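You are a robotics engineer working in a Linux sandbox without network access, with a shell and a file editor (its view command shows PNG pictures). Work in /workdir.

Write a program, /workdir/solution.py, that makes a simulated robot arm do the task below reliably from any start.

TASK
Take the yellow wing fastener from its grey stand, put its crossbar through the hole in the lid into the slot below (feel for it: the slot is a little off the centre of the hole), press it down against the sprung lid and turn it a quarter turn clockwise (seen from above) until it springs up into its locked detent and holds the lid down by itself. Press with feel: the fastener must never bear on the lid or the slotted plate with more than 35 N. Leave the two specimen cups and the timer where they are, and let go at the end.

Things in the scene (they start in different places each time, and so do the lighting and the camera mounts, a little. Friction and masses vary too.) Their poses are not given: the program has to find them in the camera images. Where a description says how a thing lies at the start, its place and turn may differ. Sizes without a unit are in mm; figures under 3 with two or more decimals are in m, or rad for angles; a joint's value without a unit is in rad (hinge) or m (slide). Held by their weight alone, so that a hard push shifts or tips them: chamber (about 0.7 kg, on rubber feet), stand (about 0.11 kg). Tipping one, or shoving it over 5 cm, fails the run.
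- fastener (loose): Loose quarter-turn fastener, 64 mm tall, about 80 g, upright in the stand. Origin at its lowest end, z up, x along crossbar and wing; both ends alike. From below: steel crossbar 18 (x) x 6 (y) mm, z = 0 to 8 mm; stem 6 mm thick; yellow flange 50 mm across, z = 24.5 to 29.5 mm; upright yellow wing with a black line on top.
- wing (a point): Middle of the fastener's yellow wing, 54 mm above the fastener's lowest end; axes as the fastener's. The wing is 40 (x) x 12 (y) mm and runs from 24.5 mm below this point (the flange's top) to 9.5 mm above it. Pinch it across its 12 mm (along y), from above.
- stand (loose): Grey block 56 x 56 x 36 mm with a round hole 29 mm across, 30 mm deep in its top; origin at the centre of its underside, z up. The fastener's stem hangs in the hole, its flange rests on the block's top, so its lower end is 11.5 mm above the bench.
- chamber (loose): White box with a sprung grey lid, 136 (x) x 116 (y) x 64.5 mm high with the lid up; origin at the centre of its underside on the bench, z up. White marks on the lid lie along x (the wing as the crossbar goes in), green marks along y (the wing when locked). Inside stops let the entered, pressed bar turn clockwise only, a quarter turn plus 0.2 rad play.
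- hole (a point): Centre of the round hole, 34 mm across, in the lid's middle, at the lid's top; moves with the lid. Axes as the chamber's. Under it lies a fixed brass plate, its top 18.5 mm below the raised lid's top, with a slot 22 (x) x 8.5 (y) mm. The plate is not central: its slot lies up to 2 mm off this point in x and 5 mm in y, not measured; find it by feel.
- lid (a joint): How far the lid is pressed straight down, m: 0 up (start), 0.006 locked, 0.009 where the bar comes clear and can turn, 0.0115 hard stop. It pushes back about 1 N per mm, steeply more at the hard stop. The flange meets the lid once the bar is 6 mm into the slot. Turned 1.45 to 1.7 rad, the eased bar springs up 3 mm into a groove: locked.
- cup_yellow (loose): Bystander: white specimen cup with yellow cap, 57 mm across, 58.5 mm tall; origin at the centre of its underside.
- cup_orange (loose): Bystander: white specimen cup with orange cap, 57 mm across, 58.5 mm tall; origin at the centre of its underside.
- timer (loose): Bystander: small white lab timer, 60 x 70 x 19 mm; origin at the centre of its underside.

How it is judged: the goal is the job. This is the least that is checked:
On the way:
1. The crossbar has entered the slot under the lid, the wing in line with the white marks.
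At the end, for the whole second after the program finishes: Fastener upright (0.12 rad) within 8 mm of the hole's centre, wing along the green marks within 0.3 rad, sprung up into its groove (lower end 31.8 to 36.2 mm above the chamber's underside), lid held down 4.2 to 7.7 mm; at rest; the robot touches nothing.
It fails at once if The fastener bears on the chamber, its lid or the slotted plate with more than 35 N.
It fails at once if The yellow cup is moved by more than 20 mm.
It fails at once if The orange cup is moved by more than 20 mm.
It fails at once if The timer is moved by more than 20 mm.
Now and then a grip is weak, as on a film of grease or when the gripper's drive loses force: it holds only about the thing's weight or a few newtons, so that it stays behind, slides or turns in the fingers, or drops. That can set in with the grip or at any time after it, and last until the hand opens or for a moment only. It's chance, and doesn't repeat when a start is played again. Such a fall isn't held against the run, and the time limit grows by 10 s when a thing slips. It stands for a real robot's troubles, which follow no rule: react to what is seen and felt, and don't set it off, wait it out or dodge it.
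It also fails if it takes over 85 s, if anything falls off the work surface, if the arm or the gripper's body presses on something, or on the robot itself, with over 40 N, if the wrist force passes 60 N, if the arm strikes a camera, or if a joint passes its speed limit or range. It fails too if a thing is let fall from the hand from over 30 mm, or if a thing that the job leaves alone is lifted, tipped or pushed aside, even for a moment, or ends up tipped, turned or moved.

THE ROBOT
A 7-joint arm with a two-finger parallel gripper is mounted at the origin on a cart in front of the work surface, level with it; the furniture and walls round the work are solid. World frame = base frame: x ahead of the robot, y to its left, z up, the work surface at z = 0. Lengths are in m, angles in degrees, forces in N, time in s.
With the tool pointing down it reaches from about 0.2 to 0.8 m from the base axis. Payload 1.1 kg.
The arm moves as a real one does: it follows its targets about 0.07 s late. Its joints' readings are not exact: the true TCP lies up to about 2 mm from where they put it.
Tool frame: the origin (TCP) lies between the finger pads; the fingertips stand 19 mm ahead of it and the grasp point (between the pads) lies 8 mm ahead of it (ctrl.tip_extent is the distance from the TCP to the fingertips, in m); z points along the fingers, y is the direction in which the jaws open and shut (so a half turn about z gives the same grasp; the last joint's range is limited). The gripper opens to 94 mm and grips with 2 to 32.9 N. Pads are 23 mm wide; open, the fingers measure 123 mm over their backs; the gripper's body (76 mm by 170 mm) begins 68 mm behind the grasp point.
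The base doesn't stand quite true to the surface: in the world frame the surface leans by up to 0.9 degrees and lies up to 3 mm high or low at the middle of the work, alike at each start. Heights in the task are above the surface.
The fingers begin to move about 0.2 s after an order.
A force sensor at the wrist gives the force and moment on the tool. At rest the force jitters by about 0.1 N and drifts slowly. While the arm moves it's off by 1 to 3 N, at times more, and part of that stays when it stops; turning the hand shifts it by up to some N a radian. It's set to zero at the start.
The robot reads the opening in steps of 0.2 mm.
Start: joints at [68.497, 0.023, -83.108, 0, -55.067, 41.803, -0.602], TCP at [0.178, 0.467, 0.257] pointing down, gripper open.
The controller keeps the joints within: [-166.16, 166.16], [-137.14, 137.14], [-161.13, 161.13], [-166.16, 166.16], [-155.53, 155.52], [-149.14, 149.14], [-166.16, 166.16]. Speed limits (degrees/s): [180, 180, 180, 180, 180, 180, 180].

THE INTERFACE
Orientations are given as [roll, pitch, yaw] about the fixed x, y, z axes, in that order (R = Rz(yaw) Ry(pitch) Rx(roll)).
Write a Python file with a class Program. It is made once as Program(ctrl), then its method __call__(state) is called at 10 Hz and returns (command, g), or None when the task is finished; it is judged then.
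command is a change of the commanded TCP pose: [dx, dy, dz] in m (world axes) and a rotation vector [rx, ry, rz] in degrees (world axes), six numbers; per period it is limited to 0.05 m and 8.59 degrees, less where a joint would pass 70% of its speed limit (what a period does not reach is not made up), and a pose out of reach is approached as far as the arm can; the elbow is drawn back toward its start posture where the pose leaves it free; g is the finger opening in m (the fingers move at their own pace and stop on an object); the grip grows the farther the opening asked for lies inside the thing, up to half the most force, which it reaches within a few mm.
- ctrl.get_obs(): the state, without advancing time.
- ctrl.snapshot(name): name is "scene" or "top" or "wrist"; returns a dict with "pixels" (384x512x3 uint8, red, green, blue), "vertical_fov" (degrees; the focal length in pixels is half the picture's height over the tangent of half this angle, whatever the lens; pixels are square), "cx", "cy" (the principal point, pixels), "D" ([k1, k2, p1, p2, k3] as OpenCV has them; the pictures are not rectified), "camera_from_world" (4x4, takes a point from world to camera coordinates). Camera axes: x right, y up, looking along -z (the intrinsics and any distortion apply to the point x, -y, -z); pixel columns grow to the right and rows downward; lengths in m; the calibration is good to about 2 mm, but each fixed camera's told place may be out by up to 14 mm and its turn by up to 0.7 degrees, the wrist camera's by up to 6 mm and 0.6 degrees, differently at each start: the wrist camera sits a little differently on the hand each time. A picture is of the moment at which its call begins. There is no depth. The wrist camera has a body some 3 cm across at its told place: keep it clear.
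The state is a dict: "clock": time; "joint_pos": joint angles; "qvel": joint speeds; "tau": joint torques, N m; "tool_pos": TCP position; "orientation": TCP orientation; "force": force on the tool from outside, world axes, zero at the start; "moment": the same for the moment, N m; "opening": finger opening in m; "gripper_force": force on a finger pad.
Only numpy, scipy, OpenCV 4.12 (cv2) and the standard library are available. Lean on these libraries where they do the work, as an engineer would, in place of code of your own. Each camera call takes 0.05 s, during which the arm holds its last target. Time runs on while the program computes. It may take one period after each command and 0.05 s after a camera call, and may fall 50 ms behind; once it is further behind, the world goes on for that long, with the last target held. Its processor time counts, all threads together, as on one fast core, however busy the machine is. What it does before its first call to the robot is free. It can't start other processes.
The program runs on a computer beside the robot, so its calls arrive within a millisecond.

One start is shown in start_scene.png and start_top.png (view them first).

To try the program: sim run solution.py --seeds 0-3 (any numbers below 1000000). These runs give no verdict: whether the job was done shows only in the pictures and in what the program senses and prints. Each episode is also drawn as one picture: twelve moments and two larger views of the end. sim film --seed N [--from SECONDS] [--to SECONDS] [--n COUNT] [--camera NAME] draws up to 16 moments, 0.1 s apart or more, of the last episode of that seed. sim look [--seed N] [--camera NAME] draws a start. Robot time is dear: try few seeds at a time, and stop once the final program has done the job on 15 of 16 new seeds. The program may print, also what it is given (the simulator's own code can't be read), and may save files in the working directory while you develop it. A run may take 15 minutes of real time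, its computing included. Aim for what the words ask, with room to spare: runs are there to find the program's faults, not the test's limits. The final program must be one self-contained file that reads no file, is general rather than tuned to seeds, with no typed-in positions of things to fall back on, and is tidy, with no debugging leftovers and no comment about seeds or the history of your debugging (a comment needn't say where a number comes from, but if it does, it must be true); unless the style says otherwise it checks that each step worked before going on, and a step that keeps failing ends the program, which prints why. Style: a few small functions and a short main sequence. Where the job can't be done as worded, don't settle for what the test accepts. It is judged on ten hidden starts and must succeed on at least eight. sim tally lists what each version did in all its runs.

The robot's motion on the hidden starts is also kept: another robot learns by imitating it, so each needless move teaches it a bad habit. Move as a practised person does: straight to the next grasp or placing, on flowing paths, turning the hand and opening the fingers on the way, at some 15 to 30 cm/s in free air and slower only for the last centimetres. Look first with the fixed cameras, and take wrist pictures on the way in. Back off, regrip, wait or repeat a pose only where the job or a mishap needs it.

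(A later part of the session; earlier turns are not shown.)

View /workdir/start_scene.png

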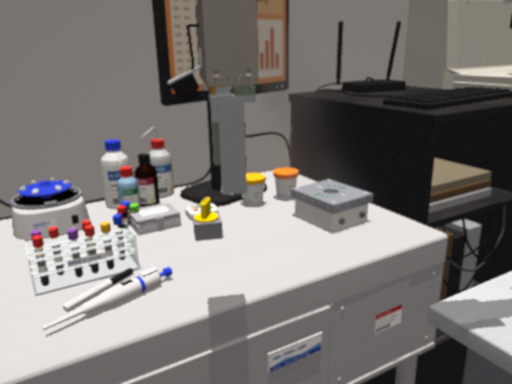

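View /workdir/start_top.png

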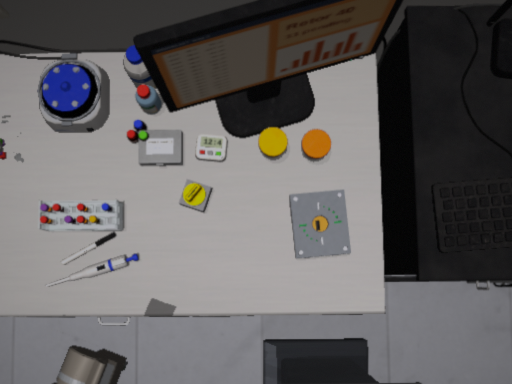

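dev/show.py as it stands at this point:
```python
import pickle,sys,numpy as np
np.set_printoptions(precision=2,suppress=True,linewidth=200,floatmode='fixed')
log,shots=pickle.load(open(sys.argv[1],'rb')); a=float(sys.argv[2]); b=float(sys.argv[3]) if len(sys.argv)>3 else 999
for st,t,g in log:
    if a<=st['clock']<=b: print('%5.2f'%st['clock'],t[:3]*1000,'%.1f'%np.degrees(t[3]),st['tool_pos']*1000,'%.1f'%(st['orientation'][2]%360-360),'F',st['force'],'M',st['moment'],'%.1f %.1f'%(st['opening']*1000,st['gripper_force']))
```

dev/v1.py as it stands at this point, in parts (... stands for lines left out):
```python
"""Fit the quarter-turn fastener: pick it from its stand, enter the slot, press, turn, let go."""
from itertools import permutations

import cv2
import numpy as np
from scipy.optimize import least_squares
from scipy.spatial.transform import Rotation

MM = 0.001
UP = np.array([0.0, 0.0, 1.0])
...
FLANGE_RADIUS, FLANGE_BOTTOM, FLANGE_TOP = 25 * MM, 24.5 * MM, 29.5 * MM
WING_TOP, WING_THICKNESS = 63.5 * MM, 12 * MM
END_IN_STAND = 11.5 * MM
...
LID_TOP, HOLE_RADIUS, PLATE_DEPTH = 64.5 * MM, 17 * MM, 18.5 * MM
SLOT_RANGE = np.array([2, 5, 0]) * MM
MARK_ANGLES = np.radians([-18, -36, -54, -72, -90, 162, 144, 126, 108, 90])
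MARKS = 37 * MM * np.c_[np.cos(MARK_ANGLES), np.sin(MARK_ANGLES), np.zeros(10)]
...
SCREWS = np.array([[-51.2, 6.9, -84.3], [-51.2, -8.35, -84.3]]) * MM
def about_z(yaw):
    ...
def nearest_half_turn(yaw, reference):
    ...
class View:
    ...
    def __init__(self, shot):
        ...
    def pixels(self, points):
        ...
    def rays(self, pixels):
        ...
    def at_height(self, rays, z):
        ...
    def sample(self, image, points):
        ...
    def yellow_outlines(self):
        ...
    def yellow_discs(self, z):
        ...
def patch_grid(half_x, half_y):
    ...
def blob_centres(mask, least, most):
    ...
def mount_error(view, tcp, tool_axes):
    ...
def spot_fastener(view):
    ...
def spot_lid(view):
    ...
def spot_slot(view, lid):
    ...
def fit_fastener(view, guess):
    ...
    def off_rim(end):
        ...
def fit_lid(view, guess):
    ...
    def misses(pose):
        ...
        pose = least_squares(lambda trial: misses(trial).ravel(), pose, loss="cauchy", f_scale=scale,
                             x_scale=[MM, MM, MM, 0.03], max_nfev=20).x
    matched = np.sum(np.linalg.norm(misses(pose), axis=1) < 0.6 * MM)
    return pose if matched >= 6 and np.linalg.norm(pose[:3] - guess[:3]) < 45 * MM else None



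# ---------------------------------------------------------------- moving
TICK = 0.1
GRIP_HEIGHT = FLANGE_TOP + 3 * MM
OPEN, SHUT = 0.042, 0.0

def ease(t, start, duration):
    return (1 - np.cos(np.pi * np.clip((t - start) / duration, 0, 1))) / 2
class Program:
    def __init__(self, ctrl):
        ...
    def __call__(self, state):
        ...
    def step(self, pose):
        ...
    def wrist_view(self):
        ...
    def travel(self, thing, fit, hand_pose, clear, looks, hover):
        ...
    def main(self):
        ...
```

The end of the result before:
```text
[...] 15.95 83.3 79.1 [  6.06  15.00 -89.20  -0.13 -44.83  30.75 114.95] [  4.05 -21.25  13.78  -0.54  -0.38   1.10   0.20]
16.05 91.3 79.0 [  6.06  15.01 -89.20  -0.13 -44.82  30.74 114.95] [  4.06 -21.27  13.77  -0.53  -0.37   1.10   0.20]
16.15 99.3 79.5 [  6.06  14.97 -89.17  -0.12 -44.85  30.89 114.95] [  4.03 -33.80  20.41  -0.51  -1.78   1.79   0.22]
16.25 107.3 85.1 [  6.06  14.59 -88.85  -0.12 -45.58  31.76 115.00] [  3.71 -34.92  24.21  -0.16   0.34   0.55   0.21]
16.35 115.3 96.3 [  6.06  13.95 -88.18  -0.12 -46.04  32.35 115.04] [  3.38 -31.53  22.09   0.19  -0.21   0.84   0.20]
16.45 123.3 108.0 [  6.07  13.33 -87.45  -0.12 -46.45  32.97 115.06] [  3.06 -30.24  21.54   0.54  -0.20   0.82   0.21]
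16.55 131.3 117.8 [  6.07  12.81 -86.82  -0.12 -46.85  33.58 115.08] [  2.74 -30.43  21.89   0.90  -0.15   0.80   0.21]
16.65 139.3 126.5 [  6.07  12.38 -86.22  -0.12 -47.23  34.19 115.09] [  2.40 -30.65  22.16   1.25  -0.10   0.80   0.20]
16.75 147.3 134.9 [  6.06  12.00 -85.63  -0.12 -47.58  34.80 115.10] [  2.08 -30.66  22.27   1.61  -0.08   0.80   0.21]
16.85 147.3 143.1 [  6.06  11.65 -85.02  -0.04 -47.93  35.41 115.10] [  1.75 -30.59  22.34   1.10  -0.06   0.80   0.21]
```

```bash
cd /workdir; cat > dev/fin.py <<'E'
import sys,pickle,os; sys.path.insert(0,'dev'); sys.path.insert(0,'.')
import numpy as np
if os.path.exists('solution.py'): from solution import *
else: from v1 import *
np.set_printoptions(precision=2,suppress=True,linewidth=160)
def ax(st): return Rotation.from_euler('xyz',st['orientation'],degrees=True).as_matrix()
S=[1e3,1e3,1e3,57.3]; ims=[]
for f in sys.argv[1:]:
    log,shots=pickle.load(open(f,'rb')); top=View(shots[0][2]); L=spot_lid(top); slot=spot_slot(top,L); F=spot_fastener(top)
    for n,st,s in shots[1:-1]:
        if n=='wrist':
            v=View(s); v.eye=v.eye+ax(st)@mount_error(v,st['tool_pos'],ax(st))
            if np.linalg.norm(st['tool_pos'][:2]-L[:2])<.13 and abs(st['opening']-.012)<.003:
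                l=fit_lid(v,L); L=L if l is None else l
    n,st,s=shots[-1]; v=View(s); v.eye=v.eye+ax(st)@mount_error(v,st['tool_pos'],ax(st))
    l=fit_lid(v,L-[0,0,.006,0]); f2=fit_fastener(v,L-[0,0,.0305,np.pi/2])
    print(f,'slot',slot[:2]*1e3,'lid moved',None if l is None else (l-L)*S,'fastener vs slot',None if f2 is None else np.r_[((f2-L)[:3]@about_z(L[3])-slot)*1e3+[0,0,64.5],(f2-L)[3]*57.3])
    c=top.pixels(F[:3]+.03*UP)[0].astype(int); cr=lambda s:cv2.resize(s['pixels'][c[1]-24:c[1]+24,c[0]-24:c[0]+24,::-1],(192,192),interpolation=cv2.INTER_CUBIC)
    ims.append(np.hstack([cr(shots[0][2]),cr(shots[-3][2]),cv2.resize(s['pixels'][:,:,::-1],(256,192))]))
ims+=[ims[0]*0]*(len(ims)%2)
cv2.imwrite('dev/m.png',np.vstack([np.hstack(ims[i:i+2]) for i in range(0,len(ims),2)]))
E
python3 dev/fin.py dev/r_63029.pkl
```

View /workdir/dev/m.png

```text
dev/r_63029.pkl slot [1.34 4.35] lid moved [ 0.55 -1.27 -5.27 -0.17] fastener vs slot [ -0.67   0.85  33.05 -90.11]
```

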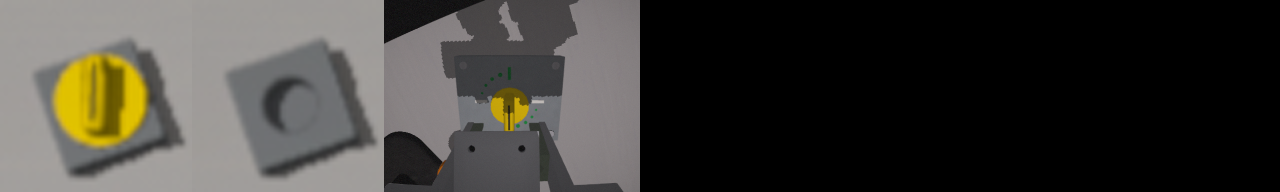

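```bash
cd /workdir; python3 - <<'E'
s=open('dev/v1.py').read()
s=s[:s.index('# ---------------------------------------------------------------- moving')]
s=s.replace("from itertools import permutations\n","from collections import deque\nfrom itertools import permutations\n")
s+='''def flange_edge(view, end, yaw):
    """Picture row of the held flange's near rim, or infinity where the hand hides it."""
    rim = end + FLANGE_TOP * UP - about_z(yaw)[:, 0] * FLANGE_RADIUS
    column, row = view.pixels(rim)[0].astype(int)
    yellow = np.mean(view.yellow[row - 35:row + 35, column - 15:column + 15] > 0.33, axis=1) > 0.5
    return row - 35 + (yellow.argmax() if yellow.any() else 70)


# ---------------------------------------------------------------- moving

TICK = 0.1
OPEN, SHUT = 42 * MM, 0.0
TIP_GAP = 3 * MM  # fingertips over the flange: if the wing slides, they still press it down
DEAD_BAND = 3.5 * MM  # of the command, lost to joint friction when the arm turns from down to up
TOUCH, HARD_STOP, JAM = 2.5, 13.0, 22.0  # N
SWEEP = np.array([[0, 0], [0, 3], [0, -3.5], [2, -4], [2, 4], [-2, 4], [-2, -4], [0, -9], [0, 5]]) * MM
ATTEMPTS = 4


class Mishap(Exception):
    """A step did not work."""


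def ease(t, start, duration):
    return (1 - np.cos(np.pi * np.clip((t - start) / duration, 0, 1))) / 2


def along(corners, spacing):
    """Evenly spaced points on the line through the corners."""
    lengths = np.r_[0, np.cumsum(np.linalg.norm(np.diff(corners, axis=0), axis=1))]
    return np.column_stack([np.interp(np.arange(0, lengths[-1], spacing), lengths, c) for c in corners.T])


class Program:
    """Each step is a generator that yields one command per period; the tool always points down."""

    def __init__(self, ctrl):
        self.ctrl = ctrl
        self.reach = FLANGE_TOP + TIP_GAP + ctrl.tip_extent  # TCP above the fastener's lowest end
        self.fingers, self.mount, self.zero = OPEN, None, np.zeros(3)
        self.forces = deque(maxlen=15)
        self.script = self.main()

    def __call__(self, state):
        self.state, self.tcp = state, state["tool_pos"]
        self.forces.append(state["force"])
        self.load = state["force"] - self.zero
        return next(self.script, None)

    def step(self, pose):
        change, self.target = pose - self.target, np.array(pose)
        return np.r_[change[:3], 0, 0, np.degrees(change[3])], self.fingers

    def nudge(self, centre, dz=0.0, yaw=None):
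        """A small step in contact; the soft wrist is steered back over the centre."""
        drift = np.clip(0.25 * (centre - self.tcp[:2]), -0.4 * MM, 0.4 * MM)
        xy = centre + np.clip(self.target[:2] + drift - centre, -3 * MM, 3 * MM)
        return self.step(np.r_[xy, self.target[2] + dz, self.target[3] if yaw is None else yaw])

    def wrist_view(self):
        view = View(self.ctrl.snapshot("wrist"))
        axes = Rotation.from_euler("xyz", self.state["orientation"], degrees=True).as_matrix()
        if self.mount is None:
            self.mount = mount_error(view, self.tcp, axes)
        if self.mount is None:
            raise Mishap("the wrist camera does not see the hand's screw holes")
        view.eye = view.eye + axes @ self.mount
        return view

    def travel(self, goal_now, height, watch=lambda: None):
        """Up (or down) to a safe height, across and down to the goal, as three overlapping strokes."""
        start, goal = self.target.copy(), goal_now()
        rise, distance = height - start[2], np.linalg.norm(goal[:2] - start[:2])
        across_time = max(0.5 + distance / 0.24, abs(goal[3] - start[3]) / 1.2)
        rise_time, across_from = (0.8, 0.4) if rise > 10 * MM else (across_time, 0)
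        down_from = across_from + across_time - 0.35
        down_time = 0.7 if goal[2] < height else 0.35
        for t in np.arange(TICK, down_from + down_time + TICK, TICK):
            watch()
            goal += 0.45 * (goal_now() - goal)
            pose = start + (goal - start) * ease(t, across_from, across_time)
            pose[2] = start[2] + rise * ease(t, 0, rise_time) + (goal[2] - height) * ease(t, down_from, down_time)
            if rise > 10 * MM:  # the shoulder lags at lift-off, which draws the hand inward
                pose[:2] += 3 * MM * np.sin(np.pi * min(t / 0.6, 1)) * start[:2] / np.linalg.norm(start[:2])
            yield self.step(pose)

    def hand_on_fastener(self):
        yaw = nearest_half_turn(self.fastener[3], self.lid[3] - (1.25 if self.entered else 1) * np.pi)
        return np.r_[self.fastener[:3] + self.reach * UP, yaw]

    def hand_on_slot(self, above=0.0):
        position = self.lid[:3] + about_z(self.lid[3]) @ self.slot + (self.reach - PLATE_DEPTH + above) * UP
        return np.r_[position, self.lid[3] - np.pi]

    def check_grip(self):
        if abs(self.state["opening"] - WING_THICKNESS) > 2.5 * MM:
            raise Mishap("the wing is not flat between the fingers")

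    def survey(self):
        top = View(self.ctrl.snapshot("top"))
        self.fastener, self.lid = spot_fastener(top), spot_lid(top)
        if self.fastener is None or self.lid is None:
            raise Mishap("the top camera does not show the fastener and the lid")
        self.slot = spot_slot(top, self.lid)
        self.fastener_seen = self.entered = False

    def pick(self):
        looks = [] if self.fastener_seen else [0.13, 0.065]

        def watch():
            if looks and np.linalg.norm(self.tcp[:2] - self.fastener[:2]) < looks[0]:
                looks.pop(0)
                seen = fit_fastener(self.wrist_view(), self.fastener)
                if seen is not None:
                    self.lid[:2] += seen[:2] - self.fastener[:2]  # the top camera's error is common to both
                    self.fastener, self.fastener_seen = seen, True
                elif not looks and not self.fastener_seen:
                    raise Mishap("the wrist camera does not show the fastener")

        yield from self.travel(self.hand_on_fastener, self.hand_on_fastener()[2] + 60 * MM, watch)
        self.fingers = SHUT
        for _ in range(10):
            yield self.step(self.target)
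            if self.state["gripper_force"] > 8:
                break
        self.check_grip()

    def carry(self):
        def edge(view):
            return flange_edge(view, self.tcp - self.reach * UP, np.radians(self.state["orientation"][2]))

        looks, fits, gripped_edge = [0.125, 0.08], [], edge(self.wrist_view())

        def watch():
            self.check_grip()
            if np.linalg.norm(self.load) > 9:
                raise Mishap("the fastener struck something")
            if looks and np.linalg.norm(self.tcp[:2] - self.lid[:2]) < looks[0]:
                looks.pop(0)
                view = self.wrist_view()
                print('edge', gripped_edge, edge(view))
                if abs(edge(view) - gripped_edge) > 4:
                    raise Mishap("the fastener shifted in the fingers")
                seen = fit_lid(view, self.lid)
                print('lid', None if seen is None else (seen * [1e3,1e3,1e3,57.3]).round(2))
                if seen is not None:
                    self.lid = seen
                    fits.append(seen)
                elif not looks and not fits:
                    raise Mishap("the wrist camera does not show the lid's marks")

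        yield self.step(self.target + [0, 0, DEAD_BAND, 0])
        yield from self.travel(lambda: self.hand_on_slot(5 * MM), self.lid[2] + self.reach + 22 * MM, watch)
        self.zero = np.median(self.forces, axis=0)

    def enter(self):
        """Lower the bar; where it meets the plate, slide it about under a light load until it drops in."""
        plate = self.hand_on_slot()
        sweep = iter(along(SWEEP, 0.6 * MM) @ about_z(self.lid[3])[:2, :2].T)
        pose, lowering = self.target.copy(), True
        while self.tcp[2] > plate[2] - 6.5 * MM:
            self.check_grip()
            if self.load[2] < TOUCH:
                pose[2] -= (1.3 if lowering else 0.7) * MM
            else:
                offset = next(sweep, None)
                if offset is None or np.linalg.norm(self.load) > JAM:
                    raise Mishap("the bar does not find the slot")
                pose[:2] = plate[:2] + offset
                pose[2] += 1.3 * MM if lowering else 0.06 * MM * (self.load[2] - 5)
                lowering = False
            yield self.step(pose)
        print('entered', lowering, (self.tcp - plate[:3]) * 1000)
        self.entered = True

    def press(self, centre):
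        """Press the lid down until the force shows its hard stop."""
        top = self.tcp[2]
        while self.load[2] < HARD_STOP:
            self.check_grip()
            if self.tcp[2] < top - 22 * MM:
                raise Mishap("the lid's hard stop was not felt")
            yield self.nudge(centre, -1.5 * MM if self.load[2] < 7 else -0.7 * MM)
        yield self.nudge(centre, 1.2 * MM)
        if self.tcp[2] > self.hand_on_slot()[2] - 13 * MM:
            raise Mishap("the fastener stops too high")

    def turn(self, centre):
        start, locked = self.target[3], self.lid[3] - 1.5 * np.pi
        duration = 0.4 + abs(locked - start) / 1.5
        for t in np.arange(TICK, duration + 2 * TICK, TICK):
            self.check_grip()
            if np.linalg.norm(self.load) > JAM or abs(self.state["moment"][2]) > 0.5:
                raise Mishap("the fastener jams")
            yield self.nudge(centre, yaw=start + (locked - start) * ease(t, 0, duration))

    def ease_off(self, centre):
        """Rise while the lid's spring follows; it follows past 4 mm only if the bar is in its groove."""
        bottom = self.tcp[2]
        yield self.nudge(centre, DEAD_BAND)
        for _ in range(30):
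            if self.load[2] < TOUCH:
                break
            if self.tcp[2] > bottom + 3.8 * MM:
                return
            yield self.nudge(centre, 0.9 * MM)
        raise Mishap("the bar does not spring into its groove")

    def let_go(self):
        """Open, draw back to where the wrist camera sees the fastener whole, and look."""
        self.fingers = OPEN
        for _ in range(10):
            yield self.step(self.target)
            if self.state["opening"] > 25 * MM:
                break
        self.fastener[:2], self.fastener[2] = self.tcp[:2], self.tcp[2] - self.reach
        self.fastener[3] = self.target[3]
        away = self.target + np.r_[about_z(self.target[3]) @ [30 * MM, 0, 75 * MM], 0]
        yield from self.travel(away.copy, away[2])
        view = self.wrist_view()
        print('final', fit_fastener(view, self.fastener), fit_lid(view, self.lid), self.lid)

    def main(self):
        self.target = np.r_[self.tcp, np.radians(self.state["orientation"][2])]
        try:
            self.survey()
            yield from self.pick()
            yield from self.carry()
            yield from self.enter()
            centre = self.tcp[:2].copy()
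            yield from self.press(centre)
            yield from self.turn(centre)
            yield from self.ease_off(centre)
            print('locked')
        except Mishap as mishap:
            print(self.state['clock'], mishap)
        yield from self.let_go()
'''
open('solution.py','w').write(s)
E
cat solution.py dev/logger.py > dev/run.py; sim run dev/run.py --seeds 1-3; python3 dev/fin.py $(ls -t dev/r_*|head -3);  python3 dev/show.py $(ls -t dev/r_*|head -1) 2
```

```text
seed 1: ran (13.3 s)
  peaks (forces smoothed over 0.04 s; joint_speed as a share of its limit): {'wrist_N': 20.84, 'joint_speed': 0.49}
  printed:
    edge 209 209
    lid [483.48  41.77  65.    18.55]
    edge 209 209
    lid [483.35  41.47  65.05  18.54]
    entered True [ 0.16243332  0.46505301 -7.49721285]
    locked
    final [ 0.48035117  0.04523046  0.03372085 -4.32740846] [0.48331194 0.04144194 0.05903756 0.31525865] [0.48335422 0.04147323 0.06505271 0.32355729]
    /workdir/dev/r_39426.pkl
seed 2: ran (12.1 s)
  peaks (forces smoothed over 0.04 s; joint_speed as a share of its limit): {'wrist_N': 21.3, 'joint_speed': 0.49}
  printed:
    edge 215 215
    lid [476.5  108.84  65.51 -16.77]
    edge 215 215
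    lid [476.54 108.56  64.77 -16.79]
    entered True [ 0.54050108 -0.10957223 -7.34632377]
    9.1 the fastener jams
    final [ 0.47515033  0.11561134  0.02974694 -4.90483946] [ 0.4756411   0.11037345  0.05662206 -0.28897797] [ 0.47654017  0.10856084  0.0647653  -0.29301005]
    /workdir/dev/r_92626.pkl
seed 3: ran (11.7 s)
  peaks (forces smoothed over 0.04 s; joint_speed as a share of its limit): {'wrist_N': 20.7, 'joint_speed': 0.48}
  printed:
    edge 205 205
    lid [432.73  48.14  65.22   3.57]
    edge 205 205
    lid [432.99  48.19  66.16   3.56]
    entered True [ 0.2109634   0.20238797 -7.5751716 ]
    8.7 the fastener jams
    final [ 0.42518664  0.05086931  0.03118428 -3.71252433] [0.4328847  0.04769475 0.0571253  0.05810022] [0.43299025 0.04819135 0.06616233 0.06218814]
    /workdir/dev/r_50438.pkl
seed 1 drawn, picture: /workdir/pics/film_23_1.png
seed 2 drawn, picture: /workdir/pics/film_23_2.png
seed 3 drawn, picture: /workdir/pics/film_23_3.png
3 run
dev/r_92626.pkl slot [-0.09  4.86] lid moved [-0.89  1.76 -8.06  0.23] fastener vs slot [ -3.28   1.34  29.81 -84.26]
dev/r_39426.pkl slot [-0.74  3.85] lid moved [-0.1  -0.07 -6.02 -0.38] fastener vs slot [ -0.94   0.66  33.29 -86.57]
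dev/r_50438.pkl slot [-1.29  2.93] lid moved [ 0.12 -0.75 -8.15 -0.21] fastener vs slot [ -6.11  -0.03  30.29 -36.05]
 2.05 [473.45 360.53  71.97] -165.1 [477.33 363.01  97.17] -165.2 F [ 0.56 -1.12  0.32] M [-0.00 -0.03  0.01] 42.0 0.0
 2.15 [473.40 360.52  63.85] -165.1 [475.84 361.85  82.38] -165.2 F [-0.59 -0.51 -0.48] M [ 0.01  0.02 -0.00] 42.0 0.0
 2.25 [473.38 360.51  61.32] -165.1 [474.50 360.84  70.17] -165.2 F [-1.35 -0.63 -0.08] M [-0.00 -0.00  0.01] 42.0 0.0
 2.35 [473.38 360.51  61.32] -165.1 [473.87 360.38  63.34] -165.2 F [-0.27  0.01 -0.24] M [0.01 0.01 0.01] 42.0 0.0
 2.45 [473.38 360.51  61.32] -165.1 [473.99 360.45  61.99] -165.2 F [-0.16 -0.46  0.03] M [-0.00  0.01  0.00] 42.0 0.0
 2.55 [473.38 360.51  61.32] -165.1 [474.09 360.53  62.01] -165.2 F [-0.14 -0.43 -0.12] M [0.02 0.01 0.00] 42.0 0.0
 2.65 [473.38 360.51  61.32] -165.1 [474.08 360.53  62.00] -165.2 F [-0.02 -0.33 -0.16] M [0.02 0.01 0.01] 29.3 0.0
 2.75 [473.38 360.51  64.82] -165.1 [474.19 360.57  62.03] -165.2 F [-0.32 -0.68  0.74] M [-0.09  0.07 -0.05] 11.9 16.4
 2.90 [474.57 361.42  67.60] -165.1 [474.19 360.59  62.02] -165.2 F [-0.02 -0.35  0.79] M [-0.03  0.02 -0.00] 11.9 16.4
 3.00 [475.45 362.08  75.53] -165.1 [473.68 360.22  62.05] -165.2 F [ 0.61 -0.37  0.50] M [ 0.04 -0.08  0.01] 11.9 16.4
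 3.10 [475.77 362.33  87.40] -165.1 [472.53 359.38  64.60] -165.2 F [-0.09 -0.36 -1.76] M [-0.01  0.02  0.00] 11.9 16.4
 3.20 [475.45 362.08 101.41] -165.1 [473.62 360.19  74.17] -165.2 F [-0.82 -0.92 -1.05] M [0.01 0.01 0.01] 11.9 16.4
 3.30 [474.62 358.82 115.41] -165.4 [475.18 361.34  89.78] -165.2 F [ 0.23 -1.52 -0.55] M [ 0.02 -0.01  0.00] 11.9 16.4
 3.40 [473.57 350.24 127.28] -166.4 [475.30 361.43 106.36] -165.2 F [ 0.23 -0.17 -0.43] M [ 0.02 -0.01 -0.00] 11.9 16.4
 3.50 [473.80 337.81 135.21] -168.0 [473.44 358.49 120.97] -165.5 F [-0.76  0.20 -0.87] M [0.05 0.04 0.01] 11.9 16.4
 3.60 [474.10 321.14 138.00] -170.1 [475.04 350.47 135.32] -166.7 F [-0.23  0.03  0.47] M [ 0.07 -0.01  0.01] 11.9 16.4
 3.70 [474.47 300.94 138.00] -172.7 [475.91 335.74 142.48] -168.6 F [ 0.34 -0.97  0.35] M [ 0.05 -0.01  0.01] 11.9 16.4
 3.80 [474.89 278.04 138.00] -175.6 [475.05 315.71 141.85] -170.9 F [0.07 1.02 0.76] M [ 0.02 -0.01  0.01] 11.9 16.4
 3.90 [475.34 253.40 138.00] -178.7 [474.77 293.58 140.46] -173.7 F [-0.79  0.69  0.02] M [ 0.02  0.00 -0.01] 11.9 16.4
 4.00 [475.80 228.07 138.00] -181.9 [475.17 269.97 140.34] -176.6 F [ 0.88  1.48 -1.06] M [ 0.02 -0.00 -0.00] 11.9 16.4
 4.10 [476.26 203.09 138.00] -185.0 [475.64 245.07 140.46] -179.8 F [-0.00 -0.95 -1.03] M [0.01 0.00 0.00] 11.9 16.4
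 4.20 [476.65 179.77 138.00] -188.1 [476.10 219.82 140.57] -183.0 F [-0.80  0.33 -0.20] M [ 0.01 -0.00  0.01] 11.9 16.4
 4.35 [477.02 158.78 138.00] -190.9 [477.26 194.68 140.54] -186.3 F [-0.63  1.15 -1.44] M [ 0.11 -0.02 -0.01] 11.9 16.4
 4.45 [477.35 140.89 137.95] -193.2 [477.03 173.39 139.89] -189.0 F [-0.30  0.98 -1.09] M [ 0.00  0.02 -0.01] 11.9 16.4
 4.60 [477.60 127.04 135.62] -195.0 [477.91 152.35 139.92] -191.8 F [ 0.28  0.47 -0.18] M [ 0.09 -0.02 -0.01] 11.9 16.4
 4.70 [477.77 117.78 130.28] -196.2 [478.02 136.81 138.76] -193.8 F [-0.19 -1.31  0.58] M [ 0.00  0.02 -0.00] 11.9 16.4
 4.80 [477.85 113.52 122.97] -196.7 [478.16 123.89 135.32] -195.5 F [ 0.46  0.08 -1.05] M [-0.01  0.01  0.01] 11.9 16.4
 4.90 [477.85 113.24 115.15] -196.8 [476.84 115.67 129.11] -196.5 F [-0.23 -0.96 -0.89] M [-0.01 -0.01 -0.00] 11.9 16.4
 5.00 [477.85 113.24 108.37] -196.8 [477.22 112.88 123.53] -196.8 F [-0.83 -0.67 -2.09] M [-0.01  0.00  0.01] 11.9 16.4
 5.10 [477.85 113.24 103.97] -196.8 [478.30 113.08 116.66] -196.9 F [ 0.49 -0.99 -1.85] M [0.02 0.01 0.00] 11.9 16.4
 5.20 [477.85 113.24 102.77] -196.8 [477.97 113.00 109.24] -196.9 F [-0.31 -0.44 -1.82] M [0.01 0.02 0.01] 11.9 16.4
 5.30 [477.85 113.24 101.47] -196.8 [477.66 112.92 104.75] -196.9 F [-0.68 -0.05 -1.57] M [ 0.01  0.01 -0.00] 11.9 16.4
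 5.40 [477.85 113.24 100.17] -196.8 [478.09 113.01 103.43] -196.9 F [-0.76  0.16 -0.62] M [ 0.02 -0.00  0.01] 11.9 16.4
 5.50 [477.85 113.24  98.87] -196.8 [478.35 113.09 102.26] -196.9 F [-1.09 -0.31 -0.67] M [0.02 0.01 0.00] 11.9 16.4
 5.60 [477.85 113.24  97.57] -196.8 [478.28 113.07 100.77] -196.9 F [-0.69  0.22 -0.54] M [0.01 0.01 0.01] 11.9 16.4
 5.70 [477.85 113.24  96.27] -196.8 [478.23 113.05  99.32] -196.9 F [-0.23 -0.32 -0.51] M [ 0.02 -0.00 -0.00] 11.9 16.4
 5.80 [477.85 113.24  94.97] -196.8 [478.21 113.04  97.95] -196.9 F [-0.28 -0.40 -0.53] M [0.01 0.01 0.01] 11.9 16.4
 5.90 [477.85 113.24  93.67] -196.8 [478.38 113.10  96.67] -196.9 F [-0.26 -0.26 -0.38] M [ 0.09 -0.03  0.00] 11.9 16.4
 6.00 [477.85 113.24  92.37] -196.8 [478.37 113.11  95.37] -196.9 F [-0.39  0.17 -0.57] M [ 0.13 -0.04  0.01] 11.9 16.4
 6.10 [477.85 113.24  91.07] -196.8 [478.35 113.12  94.05] -196.9 F [-0.33  0.66 -0.71] M [ 0.15 -0.04  0.00] 11.9 16.4
 6.20 [477.85 113.24  89.77] -196.8 [478.34 113.13  92.74] -196.9 F [ 0.18  0.76 -0.74] M [ 0.18 -0.04 -0.00] 11.9 16.4
 6.30 [477.85 113.24  88.47] -196.8 [478.36 113.12  91.50] -196.9 F [0.38 0.30 0.11] M [ 0.19 -0.01 -0.00] 11.9 16.4
 6.40 [477.85 113.24  86.97] -196.8 [478.39 113.13  90.42] -196.9 F [-0.56  0.24  1.17] M [ 0.17  0.04 -0.01] 11.9 16.4
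 6.50 [477.84 113.23  85.47] -196.8 [478.44 113.14  89.23] -196.9 F [-0.91  0.16  2.37] M [ 0.14  0.10 -0.00] 11.9 16.4
 6.60 [477.82 113.23  83.97] -196.8 [478.47 113.14  87.84] -196.9 F [-1.42  0.00  3.64] M [ 0.12  0.15 -0.01] 11.9 16.4
 6.70 [477.80 113.23  82.47] -196.8 [478.47 113.15  86.41] -196.9 F [-1.09  0.69  4.86] M [ 0.09  0.21 -0.01] 11.9 16.4
 6.80 [477.78 113.22  81.77] -196.8 [478.48 113.15  85.03] -196.9 F [-0.82  0.81  6.32] M [ 0.07  0.25 -0.02] 11.9 16.4
 6.90 [477.76 113.22  81.07] -196.8 [478.49 113.14  83.99] -196.9 F [-1.57  0.62  7.59] M [ 0.04  0.28 -0.01] 11.9 16.4
 7.00 [477.73 113.21  80.37] -196.8 [478.53 113.14  83.49] -196.9 F [-1.55  0.34  8.02] M [-0.05  0.31 -0.01] 11.9 16.4
 7.10 [477.69 113.21  79.67] -196.8 [478.54 113.16  82.94] -196.9 F [-2.04  0.23  8.63] M [-0.08  0.34 -0.01] 11.9 16.4
 7.20 [477.65 113.20  78.97] -196.8 [478.55 113.15  82.37] -196.9 F [-2.21  0.21  9.27] M [-0.06  0.37 -0.01] 11.9 16.4
 7.30 [477.61 113.20  78.27] -196.8 [478.55 113.14  81.80] -196.9 F [-2.43  0.34  9.93] M [-0.06  0.39 -0.03] 11.9 16.4
 7.40 [477.55 113.19  77.57] -196.8 [478.64 113.17  81.26] -196.9 F [-2.51  0.22 10.22] M [-0.13  0.38 -0.02] 11.9 16.4
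 7.50 [477.49 113.18  76.87] -196.8 [478.65 113.15  80.70] -196.9 F [-2.51  0.13 10.72] M [-0.17  0.40 -0.01] 11.9 16.5
 7.60 [477.42 113.17  78.07] -196.8 [478.66 113.17  80.29] -196.9 F [-3.47  0.36 14.13] M [-0.16  0.54 -0.02] 11.9 16.5
 7.70 [477.32 113.16  78.07] -197.8 [478.80 113.18  80.30] -196.9 F [-2.88 -0.12 13.17] M [-0.26  0.44 -0.02] 11.9 16.5
 7.80 [477.17 113.14  78.07] -201.0 [479.00 113.19  80.33] -197.3 F [-1.60 -0.50 12.50] M [-0.32  0.17  0.03] 11.9 16.5
 7.90 [476.89 113.10  78.07] -206.0 [479.48 113.29  80.36] -199.2 F [-1.28 -1.68 11.54] M [-0.35  0.04  0.03] 11.9 16.5
 8.00 [476.51 113.04  78.07] -212.7 [479.92 113.38  80.41] -203.0 F [ 0.45 -1.01 11.80] M [-0.35 -0.08  0.05] 11.9 16.5
 8.10 [476.11 112.96  78.07] -220.8 [480.18 113.43  80.43] -208.7 F [ 1.68 -1.27 12.93] M [-0.35 -0.14  0.06] 11.9 16.5
 8.20 [475.71 112.88  78.07] -229.9 [480.25 113.44  80.28] -215.9 F [ 1.07 -1.36 15.81] M [-0.40 -0.13  0.08] 12.1 16.5
 8.30 [475.39 112.81  78.07] -239.5 [480.21 113.44  80.20] -224.1 F [ 0.60 -0.13 17.78] M [-0.43 -0.11  0.08] 12.1 16.6
 8.40 [475.39 112.74  78.07] -249.2 [480.11 113.41  80.10] -232.6 F [ 1.39 -0.60 19.53] M [-0.38 -0.06  0.09] 12.1 16.6
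 8.50 [475.39 112.66  78.07] -258.6 [480.03 113.41  80.05] -241.2 F [ 0.82 -1.97 20.20] M [-0.39 -0.00  0.09] 12.1 16.5
 8.60 [475.39 112.59  78.07] -267.2 [480.04 113.42  80.05] -249.8 F [ 1.31 -0.81 19.11] M [-0.38  0.01  0.09] 12.1 16.5
 8.70 [475.39 112.52  78.07] -274.6 [480.03 113.40  80.04] -258.4 F [ 0.86 -0.88 19.64] M [-0.38  0.05  0.09] 12.1 16.5
 8.80 [475.39 112.46  78.07] -280.5 [480.00 113.40  80.03] -266.5 F [ 0.65 -1.17 20.65] M [-0.34  0.10  0.08] 12.1 16.5
 8.90 [475.39 112.38  78.07] -284.5 [479.98 113.41  80.00] -273.3 F [ 0.61 -0.12 19.33] M [-0.27  0.10  0.09] 12.1 16.5
 9.00 [475.39 112.31  78.07] -286.6 [479.96 113.41  80.00] -278.4 F [-1.12 -0.54 18.76] M [-0.24  0.15  0.07] 12.1 16.5
 9.10 [475.39 112.31  78.07] -286.6 [479.88 113.39  79.91] -281.7 F [-0.13 -0.37 21.30] M [-0.19  0.13  0.10] 12.1 16.4
 9.20 [475.39 112.31  78.07] -286.6 [479.86 113.39  79.91] -283.0 F [-0.04 -0.50 20.91] M [-0.21  0.17  0.08] 12.1 16.4
 9.30 [475.39 112.31  78.07] -286.6 [479.85 113.39  79.90] -283.1 F [-0.07 -0.63 20.46] M [-0.13  0.14  0.07] 12.1 16.4
 9.40 [475.39 112.31  78.07] -286.6 [479.55 113.21  78.52] -283.1 F [ 5.19 -2.08  9.60] M [-0.42 -0.98  0.02] 24.6 4.4
 9.50 [476.85 112.66  80.92] -286.6 [480.69 113.22  78.50] -283.1 F [ 5.15 -1.51  6.12] M [-0.14 -0.88 -0.00] 39.2 3.0
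 9.60 [477.92 112.91  89.05] -286.6 [480.60 113.22  78.46] -283.1 F [ 4.44 -1.54  6.37] M [-0.17 -0.81 -0.00] 41.6 3.0
 9.70 [478.31 113.00 101.22] -286.6 [478.94 112.88  78.93] -283.1 F [ 3.44 -1.21  3.84] M [-0.05 -0.51 -0.01] 42.0 1.8
 9.80 [477.92 112.91 115.57] -286.6 [473.55 111.73  84.97] -283.1 F [-1.18 -0.89 -1.38] M [ 0.01  0.05 -0.00] 42.0 0.0
 9.90 [477.38 114.44 129.92] -286.6 [475.18 112.06 100.48] -283.1 F [-0.46 -0.77 -0.40] M [ 0.02 -0.01 -0.01] 42.0 0.0
10.00 [477.38 118.99 142.09] -286.6 [477.14 112.58 118.83] -283.2 F [-1.40 -0.06  1.54] M [-0.03 -0.03 -0.01] 42.0 0.0
10.10 [479.40 125.79 150.21] -286.6 [477.86 115.22 134.80] -283.3 F [ 0.26 -0.95 -0.20] M [ 0.01  0.01 -0.00] 42.0 0.0
10.20 [481.49 132.81 153.07] -286.6 [478.88 120.90 146.60] -283.2 F [-1.04 -1.05 -0.23] M [ 0.02 -0.01 -0.00] 42.0 0.0
10.30 [483.12 138.32 153.07] -286.6 [481.57 128.41 155.71] -283.2 F [ 0.47 -0.53 -0.12] M [ 0.02 -0.02 -0.00] 42.0 0.0
10.40 [483.91 140.96 153.07] -286.6 [482.92 135.23 158.10] -283.1 F [-0.97  0.08  0.22] M [ 0.02 -0.02  0.00] 42.0 0.0
10.50 [483.94 141.07 153.07] -286.6 [482.48 139.52 155.75] -283.1 F [-0.88  0.14 -0.02] M [ 0.03  0.00 -0.01] 42.0 0.0
10.60 [483.94 141.07 153.07] -286.6 [482.82 141.26 154.18] -283.1 F [-0.59  0.05 -0.18] M [ 0.03 -0.02 -0.00] 42.0 0.0
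```

```bash
cd /workdir; python3 dev/show.py dev/r_50438.pkl 5.8 9.6; echo; python3 dev/show.py dev/r_39426.pkl 5.6 11
```

```text
 5.80 [431.52  51.03  98.95] -176.4 [431.82  51.26 102.19] -176.5 F [ 0.33 -0.52 -1.30] M [-0.01 -0.00 -0.00] 11.9 16.4
 5.90 [431.52  51.03  97.65] -176.4 [431.77  51.25 100.71] -176.5 F [-0.31 -0.19 -1.32] M [ 0.00 -0.01  0.00] 11.9 16.4
 6.00 [431.52  51.03  96.35] -176.4 [431.73  51.24  99.31] -176.5 F [-0.34 -0.39 -1.49] M [0.00 0.01 0.00] 11.9 16.4
 6.10 [431.52  51.03  95.05] -176.4 [431.73  51.25  97.99] -176.5 F [ 0.20 -0.35 -1.20] M [-0.00  0.00 -0.01] 11.9 16.4
 6.20 [431.52  51.03  93.75] -176.4 [431.72  51.25  96.67] -176.5 F [-0.03 -0.49 -0.94] M [-0.00  0.00  0.00] 11.9 16.4
 6.30 [431.52  51.03  92.45] -176.4 [431.72  51.23  95.37] -176.5 F [ 0.03 -0.36 -0.81] M [0.00 0.01 0.00] 11.9 16.4
 6.40 [431.52  51.03  91.15] -176.4 [431.72  51.25  94.06] -176.5 F [ 0.34  0.09 -1.41] M [0.00 0.00 0.01] 11.9 16.4
 6.50 [431.52  51.03  89.85] -176.4 [431.73  51.25  92.76] -176.5 F [-0.10 -0.26 -0.87] M [ 0.01  0.00 -0.01] 11.9 16.4
 6.60 [431.52  51.03  88.35] -176.4 [431.73  51.23  91.59] -176.5 F [-0.20 -0.10  1.04] M [ 0.00  0.08 -0.01] 11.9 16.4
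 6.70 [431.52  51.03  86.85] -176.4 [431.73  51.25  90.41] -176.5 F [-0.79  0.17  1.79] M [-0.03  0.19 -0.01] 11.9 16.4
 6.80 [431.52  51.02  85.35] -176.4 [431.73  51.25  89.02] -176.5 F [-0.94 -0.33  2.77] M [-0.04  0.26 -0.01] 11.9 16.4
 6.90 [431.50  51.02  83.85] -176.4 [431.81  51.24  87.62] -176.5 F [-1.30 -0.43  3.87] M [-0.09  0.33 -0.01] 11.9 16.4
 7.00 [431.46  51.02  82.35] -176.4 [431.87  51.24  86.22] -176.5 F [-1.41 -0.66  5.62] M [-0.11  0.41 -0.00] 11.9 16.4
 7.10 [431.44  51.01  81.65] -176.4 [431.83  51.26  84.89] -176.5 F [-1.71 -0.59  6.89] M [-0.12  0.48 -0.00] 11.9 16.4
 7.20 [431.41  51.01  80.95] -176.4 [431.83  51.25  83.86] -176.5 F [-2.02 -0.72  7.74] M [-0.12  0.51 -0.00] 11.9 16.4
 7.30 [431.39  51.01  80.25] -176.4 [431.82  51.24  83.30] -176.5 F [-2.19 -0.74  8.21] M [-0.12  0.57 -0.01] 11.9 16.4
 7.40 [431.36  51.01  79.55] -176.4 [431.84  51.25  82.78] -176.5 F [-2.55 -0.70  8.65] M [-0.13  0.60 -0.01] 11.9 16.4
 7.50 [431.34  51.00  78.85] -176.4 [431.82  51.25  82.18] -176.5 F [-2.38 -0.77  9.36] M [-0.12  0.63  0.00] 11.9 16.4
 7.60 [431.31  51.00  78.15] -176.4 [431.81  51.24  81.60] -176.5 F [-2.75 -0.89 10.11] M [-0.13  0.66 -0.01] 11.9 16.4
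 7.70 [431.29  51.00  77.45] -176.4 [431.82  51.24  81.02] -176.5 F [-2.82 -0.83 10.64] M [-0.13  0.70 -0.01] 11.9 16.4
 7.80 [431.27  50.99  78.65] -176.4 [431.82  51.26  80.92] -176.5 F [-4.07 -0.93 15.16] M [-0.14  0.92 -0.02] 11.9 16.4
 7.90 [431.24  50.98  78.65] -177.5 [431.83  51.26  80.90] -176.5 F [-4.34 -0.70 15.88] M [-0.15  0.96 -0.02] 11.9 16.4
 8.00 [431.18  50.98  78.65] -180.6 [432.00  51.26  80.93] -176.7 F [-2.79 -0.68 14.39] M [-0.14  0.61  0.05] 11.9 16.4
 8.10 [430.94  50.96  78.65] -185.6 [432.67  51.32  80.97] -178.6 F [-1.19 -1.12 12.13] M [-0.22  0.43  0.06] 11.9 16.4
 8.20 [430.55  50.92  78.65] -192.4 [433.29  51.37  81.00] -182.5 F [-1.20 -2.19 10.33] M [-0.31  0.24  0.06] 11.9 16.4
 8.30 [430.15  50.88  78.65] -200.4 [433.69  51.40  81.03] -188.1 F [-0.52 -1.25 11.57] M [-0.34  0.12  0.06] 11.9 16.4
 8.40 [429.75  50.84  78.65] -209.5 [433.87  51.42  80.93] -195.3 F [ 0.05 -3.09 14.85] M [-0.34  0.10  0.08] 12.1 16.5
 8.50 [429.35  50.79  78.65] -219.1 [433.92  51.43  80.87] -203.5 F [ 1.11 -1.45 16.46] M [-0.33  0.08  0.08] 12.1 16.5
 8.60 [428.95  50.74  78.65] -228.9 [433.92  51.44  80.81] -212.1 F [ 1.08 -0.85 18.87] M [-0.31  0.09  0.09] 12.1 16.5
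 8.70 [428.95  50.74  78.65] -228.9 [433.92  51.43  80.76] -220.6 F [ 0.68 -0.78 20.82] M [-0.30  0.09  0.09] 12.1 16.6
 8.80 [428.95  50.74  78.65] -228.9 [433.88  51.43  80.76] -225.5 F [ 0.53 -0.88 19.40] M [-0.29  0.02  0.08] 12.1 16.6
 8.90 [428.95  50.74  78.65] -228.9 [433.87  51.43  80.77] -226.0 F [ 0.93 -1.03 19.18] M [-0.29  0.02  0.10] 12.1 16.6
 9.00 [428.95  50.74  78.65] -228.9 [433.22  51.52  79.47] -226.1 F [3.23 3.01 9.20] M [ 0.60 -0.33 -0.01] 24.6 4.9
 9.10 [430.44  50.91  81.51] -228.9 [433.76  51.64  79.33] -226.1 F [4.12 5.40 6.95] M [ 0.95 -0.55 -0.06] 39.2 3.5
 9.20 [431.53  51.04  89.64] -228.9 [433.90  51.60  79.33] -226.1 F [4.10 3.93 6.31] M [ 0.74 -0.65 -0.03] 41.6 3.2
 9.30 [431.93  51.09 101.80] -228.9 [433.00  51.44  80.06] -226.1 F [2.72 1.05 3.32] M [ 0.27 -0.49  0.01] 42.0 1.8
 9.40 [431.53  51.04 116.15] -228.9 [427.67  50.81  86.34] -226.1 F [-1.36 -0.88 -0.95] M [-0.01  0.06  0.00] 42.0 0.0
 9.50 [429.22  52.31 130.50] -228.9 [428.92  50.94 101.57] -226.2 F [ 0.87 -2.08  0.88] M [ 0.00 -0.00  0.00] 42.0 0.0
 9.60 [424.37  55.98 142.67] -228.9 [430.23  51.10 119.55] -226.3 F [-0.05 -0.87  0.58] M [ 0.00 -0.02  0.00] 42.0 0.0

 5.60 [481.43  44.89 100.45] -161.5 [481.72  45.35 104.11] -161.5 F [-0.78  0.37 -0.97] M [0.01 0.01 0.01] 11.9 16.4
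 5.70 [481.43  44.89  99.15] -161.5 [481.90  45.37 102.77] -161.5 F [-0.95 -0.05 -1.01] M [-0.01  0.02 -0.00] 11.9 16.4
 5.80 [481.43  44.89  97.85] -161.5 [481.77  45.35 101.17] -161.5 F [-0.59 -0.09 -0.77] M [-0.00  0.01  0.01] 11.9 16.4
 5.90 [481.43  44.89  96.55] -161.5 [481.67  45.36  99.66] -161.5 F [-1.04  0.23 -0.85] M [-0.00  0.02 -0.00] 11.9 16.4
 6.00 [481.43  44.89  95.25] -161.5 [481.63  45.35  98.25] -161.5 F [-1.49 -0.36 -0.56] M [0.01 0.02 0.00] 11.9 16.4
 6.10 [481.43  44.89  93.95] -161.5 [481.62  45.36  96.90] -161.5 F [-0.81  0.26 -0.62] M [0.00 0.01 0.00] 11.9 16.4
 6.20 [481.43  44.89  92.65] -161.5 [481.61  45.36  95.57] -161.5 F [-1.12  0.44 -0.69] M [ 0.01  0.01 -0.02] 11.9 16.4
 6.30 [481.43  44.89  91.35] -161.5 [481.61  45.36  94.26] -161.5 F [-0.91  0.18 -1.12] M [0.02 0.02 0.00] 11.9 16.4
 6.40 [481.43  44.89  90.05] -161.5 [481.62  45.36  92.96] -161.5 F [-1.07  0.47 -0.59] M [-0.00  0.01  0.00] 11.9 16.4
 6.50 [481.43  44.89  88.75] -161.5 [481.63  45.35  91.68] -161.5 F [-0.59 -0.16 -0.39] M [0.01 0.04 0.00] 11.9 16.4
 6.60 [481.43  44.89  87.25] -161.5 [481.60  45.35  90.56] -161.5 F [-0.84  0.25  0.62] M [-0.00  0.12 -0.00] 11.9 16.4
 6.70 [481.40  44.89  85.75] -161.5 [481.73  45.36  89.42] -161.5 F [-1.57 -0.44  2.37] M [ 0.00  0.19 -0.00] 11.9 16.4
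 6.80 [481.35  44.89  84.25] -161.5 [481.78  45.36  88.05] -161.5 F [-1.51  0.31  2.90] M [-0.01  0.26 -0.01] 11.9 16.4
 6.90 [481.32  44.89  82.75] -161.5 [481.74  45.36  86.63] -161.5 F [-1.54  0.11  4.56] M [-0.00  0.35  0.01] 11.9 16.4
 7.00 [481.28  44.89  81.25] -161.5 [481.75  45.36  85.22] -161.5 F [-1.60 -0.01  6.28] M [-0.04  0.41 -0.01] 11.9 16.4
 7.10 [481.24  44.88  80.55] -161.5 [481.75  45.36  83.95] -161.5 F [-2.16 -0.15  7.55] M [-0.05  0.49  0.01] 11.9 16.4
 7.20 [481.21  44.88  79.85] -161.5 [481.72  45.35  82.92] -161.5 F [-2.57 -0.29  8.22] M [-0.05  0.51  0.00] 11.9 16.4
 7.30 [481.17  44.88  79.15] -161.5 [481.73  45.35  82.41] -161.5 F [-2.74 -0.63  8.75] M [-0.06  0.57 -0.00] 11.9 16.4
 7.40 [481.10  44.88  78.45] -161.5 [481.87  45.37  81.89] -161.5 F [-2.60 -0.49  9.57] M [-0.05  0.57  0.01] 11.9 16.4
 7.50 [481.03  44.88  77.75] -161.5 [481.87  45.36  81.34] -161.5 F [-2.95 -0.26 10.36] M [-0.06  0.61 -0.01] 11.9 16.4
 7.60 [480.96  44.88  77.05] -161.5 [481.89  45.37  80.78] -161.5 F [-3.01 -0.16 10.63] M [-0.07  0.62  0.00] 11.9 16.4
 7.70 [480.89  44.87  78.25] -161.5 [481.88  45.36  80.30] -161.5 F [-3.36 -0.36 13.64] M [-0.07  0.73  0.01] 11.9 16.4
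 7.80 [480.82  44.87  78.25] -162.5 [481.88  45.38  80.27] -161.5 F [-3.68 -0.27 14.26] M [-0.07  0.76 -0.01] 11.9 16.4
 7.90 [480.71  44.86  78.25] -165.6 [482.01  45.38  80.29] -161.7 F [-1.99 -0.26 12.94] M [-0.08  0.44  0.04] 11.9 16.4
 8.00 [480.51  44.85  78.25] -170.7 [482.39  45.40  80.32] -163.6 F [-1.29 -0.27 11.74] M [-0.15  0.31  0.04] 11.9 16.4
 8.10 [480.21  44.84  78.25] -177.4 [482.80  45.40  80.33] -167.5 F [-1.42 -0.43 11.05] M [-0.23  0.23  0.04] 11.9 16.4
 8.20 [479.83  44.82  78.25] -185.5 [483.12  45.44  80.36] -173.1 F [-0.33  0.66  9.79] M [-0.26  0.13  0.06] 11.9 16.4
 8.30 [479.43  44.79  78.25] -194.5 [483.33  45.45  80.27] -180.3 F [-1.10  0.54 14.17] M [-0.30  0.06  0.06] 11.9 16.5
 8.40 [479.03  44.76  78.25] -204.2 [483.46  45.47  80.23] -188.5 F [ 0.48 -0.32 16.04] M [-0.32  0.05  0.06] 11.9 16.5
 8.50 [478.63  44.73  78.25] -213.9 [483.54  45.48  80.16] -197.1 F [ 0.04 -0.06 16.95] M [-0.29 -0.01  0.08] 12.1 16.5
 8.60 [478.60  44.70  78.25] -223.3 [483.55  45.48  80.08] -205.7 F [-1.13  1.60 19.22] M [-0.28  0.03  0.09] 12.1 16.5
 8.70 [478.60  44.67  78.25] -231.9 [483.53  45.47  80.04] -214.3 F [-0.38  0.14 20.00] M [-0.28  0.02  0.10] 12.1 16.5
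 8.80 [478.60  44.64  78.25] -239.3 [483.52  45.47  80.04] -222.8 F [-0.18 -0.11 20.25] M [-0.27  0.00  0.10] 12.1 16.5
 8.90 [478.60  44.61  78.25] -245.1 [483.52  45.47  80.03] -230.9 F [-1.21 -0.23 18.71] M [-0.28  0.01  0.11] 12.1 16.5
 9.00 [478.60  44.59  78.25] -249.2 [483.52  45.46  80.04] -237.7 F [-0.59  0.17 19.55] M [-0.33  0.02  0.10] 12.1 16.5
 9.10 [478.60  44.56  78.25] -251.2 [483.52  45.46  80.03] -242.9 F [-0.45 -0.08 19.82] M [-0.32  0.00  0.10] 12.1 16.5
 9.20 [478.60  44.53  78.25] -251.5 [483.53  45.47  80.03] -246.2 F [ 0.12  0.76 20.75] M [-0.34  0.01  0.09] 12.1 16.5
 9.30 [478.60  44.50  78.25] -251.5 [483.52  45.47  80.02] -247.5 F [-0.21  1.11 20.12] M [-0.36 -0.00  0.09] 12.1 16.5
 9.40 [478.60  44.48  81.75] -251.5 [483.53  45.46  80.03] -247.8 F [-0.45  0.90 19.97] M [-0.36  0.00  0.09] 12.1 16.5
 9.50 [478.60  44.46  82.65] -251.5 [483.46  45.41  80.37] -247.8 F [-0.77 -0.60 10.14] M [-0.52  0.03  0.06] 12.1 16.4
 9.60 [478.60  44.45  83.55] -251.5 [483.46  45.41  81.30] -247.8 F [-0.53 -0.27  9.84] M [-0.50 -0.01  0.06] 12.1 16.4
 9.70 [478.60  44.43  84.45] -251.5 [483.41  45.43  81.71] -247.8 F [ 0.24 -0.33  9.52] M [-0.45 -0.12  0.05] 12.1 16.4
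 9.80 [478.60  44.40  85.35] -251.5 [483.32  45.45  82.10] -247.8 F [0.09 0.40 9.36] M [-0.27 -0.18  0.05] 12.1 16.4
 9.90 [478.60  44.37  86.25] -251.5 [483.23  45.46  82.56] -247.8 F [0.23 0.91 8.42] M [-0.17 -0.22  0.04] 12.1 16.4
10.00 [478.60  44.35  87.15] -251.5 [482.78  45.45  82.95] -247.8 F [0.53 1.65 7.56] M [-0.05 -0.23  0.04] 12.1 16.4
10.10 [478.60  44.34  88.05] -251.5 [482.16  45.39  83.34] -247.8 F [0.68 1.48 7.56] M [-0.04 -0.23  0.04] 12.1 16.4
10.20 [478.60  44.34  88.95] -251.5 [481.59  45.36  83.72] -247.8 F [0.69 1.42 7.64] M [-0.05 -0.23  0.03] 12.1 16.3
10.30 [478.60  44.34  88.95] -251.5 [481.05  45.30  84.11] -247.8 F [0.86 1.03 6.85] M [-0.05 -0.22  0.03] 12.1 16.3
10.40 [478.60  44.34  88.95] -251.5 [480.70  45.28  84.37] -247.8 F [0.49 1.35 6.63] M [-0.06 -0.22  0.04] 11.9 16.4
10.50 [478.60  44.34  88.95] -251.5 [480.71  45.27  84.39] -247.8 F [0.43 1.24 6.70] M [-0.05 -0.22  0.04] 11.9 16.4
10.60 [478.60  44.34  88.95] -251.5 [478.43  45.10  83.93] -247.9 F [-0.75  1.02 -0.84] M [0.03 0.03 0.01] 24.6 0.0
10.70 [480.09  44.48  91.81] -251.5 [477.55  45.02  84.59] -247.9 F [-1.22  0.80 -0.12] M [0.01 0.02 0.02] 39.2 0.0
10.80 [481.18  44.58  99.93] -251.5 [476.73  44.54  85.98] -248.0 F [-1.68  1.34 -0.48] M [0.02 0.03 0.01] 41.6 0.0
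10.90 [481.58  44.61 112.10] -251.5 [477.69  44.36  91.30] -248.0 F [-1.13  1.40  0.13] M [0.02 0.01 0.00] 42.0 0.0
11.00 [481.18  44.58 126.45] -251.5 [479.95  44.54 102.69] -248.0 F [-1.12  0.01  0.08] M [0.02 0.00 0.02] 42.0 0.0
```

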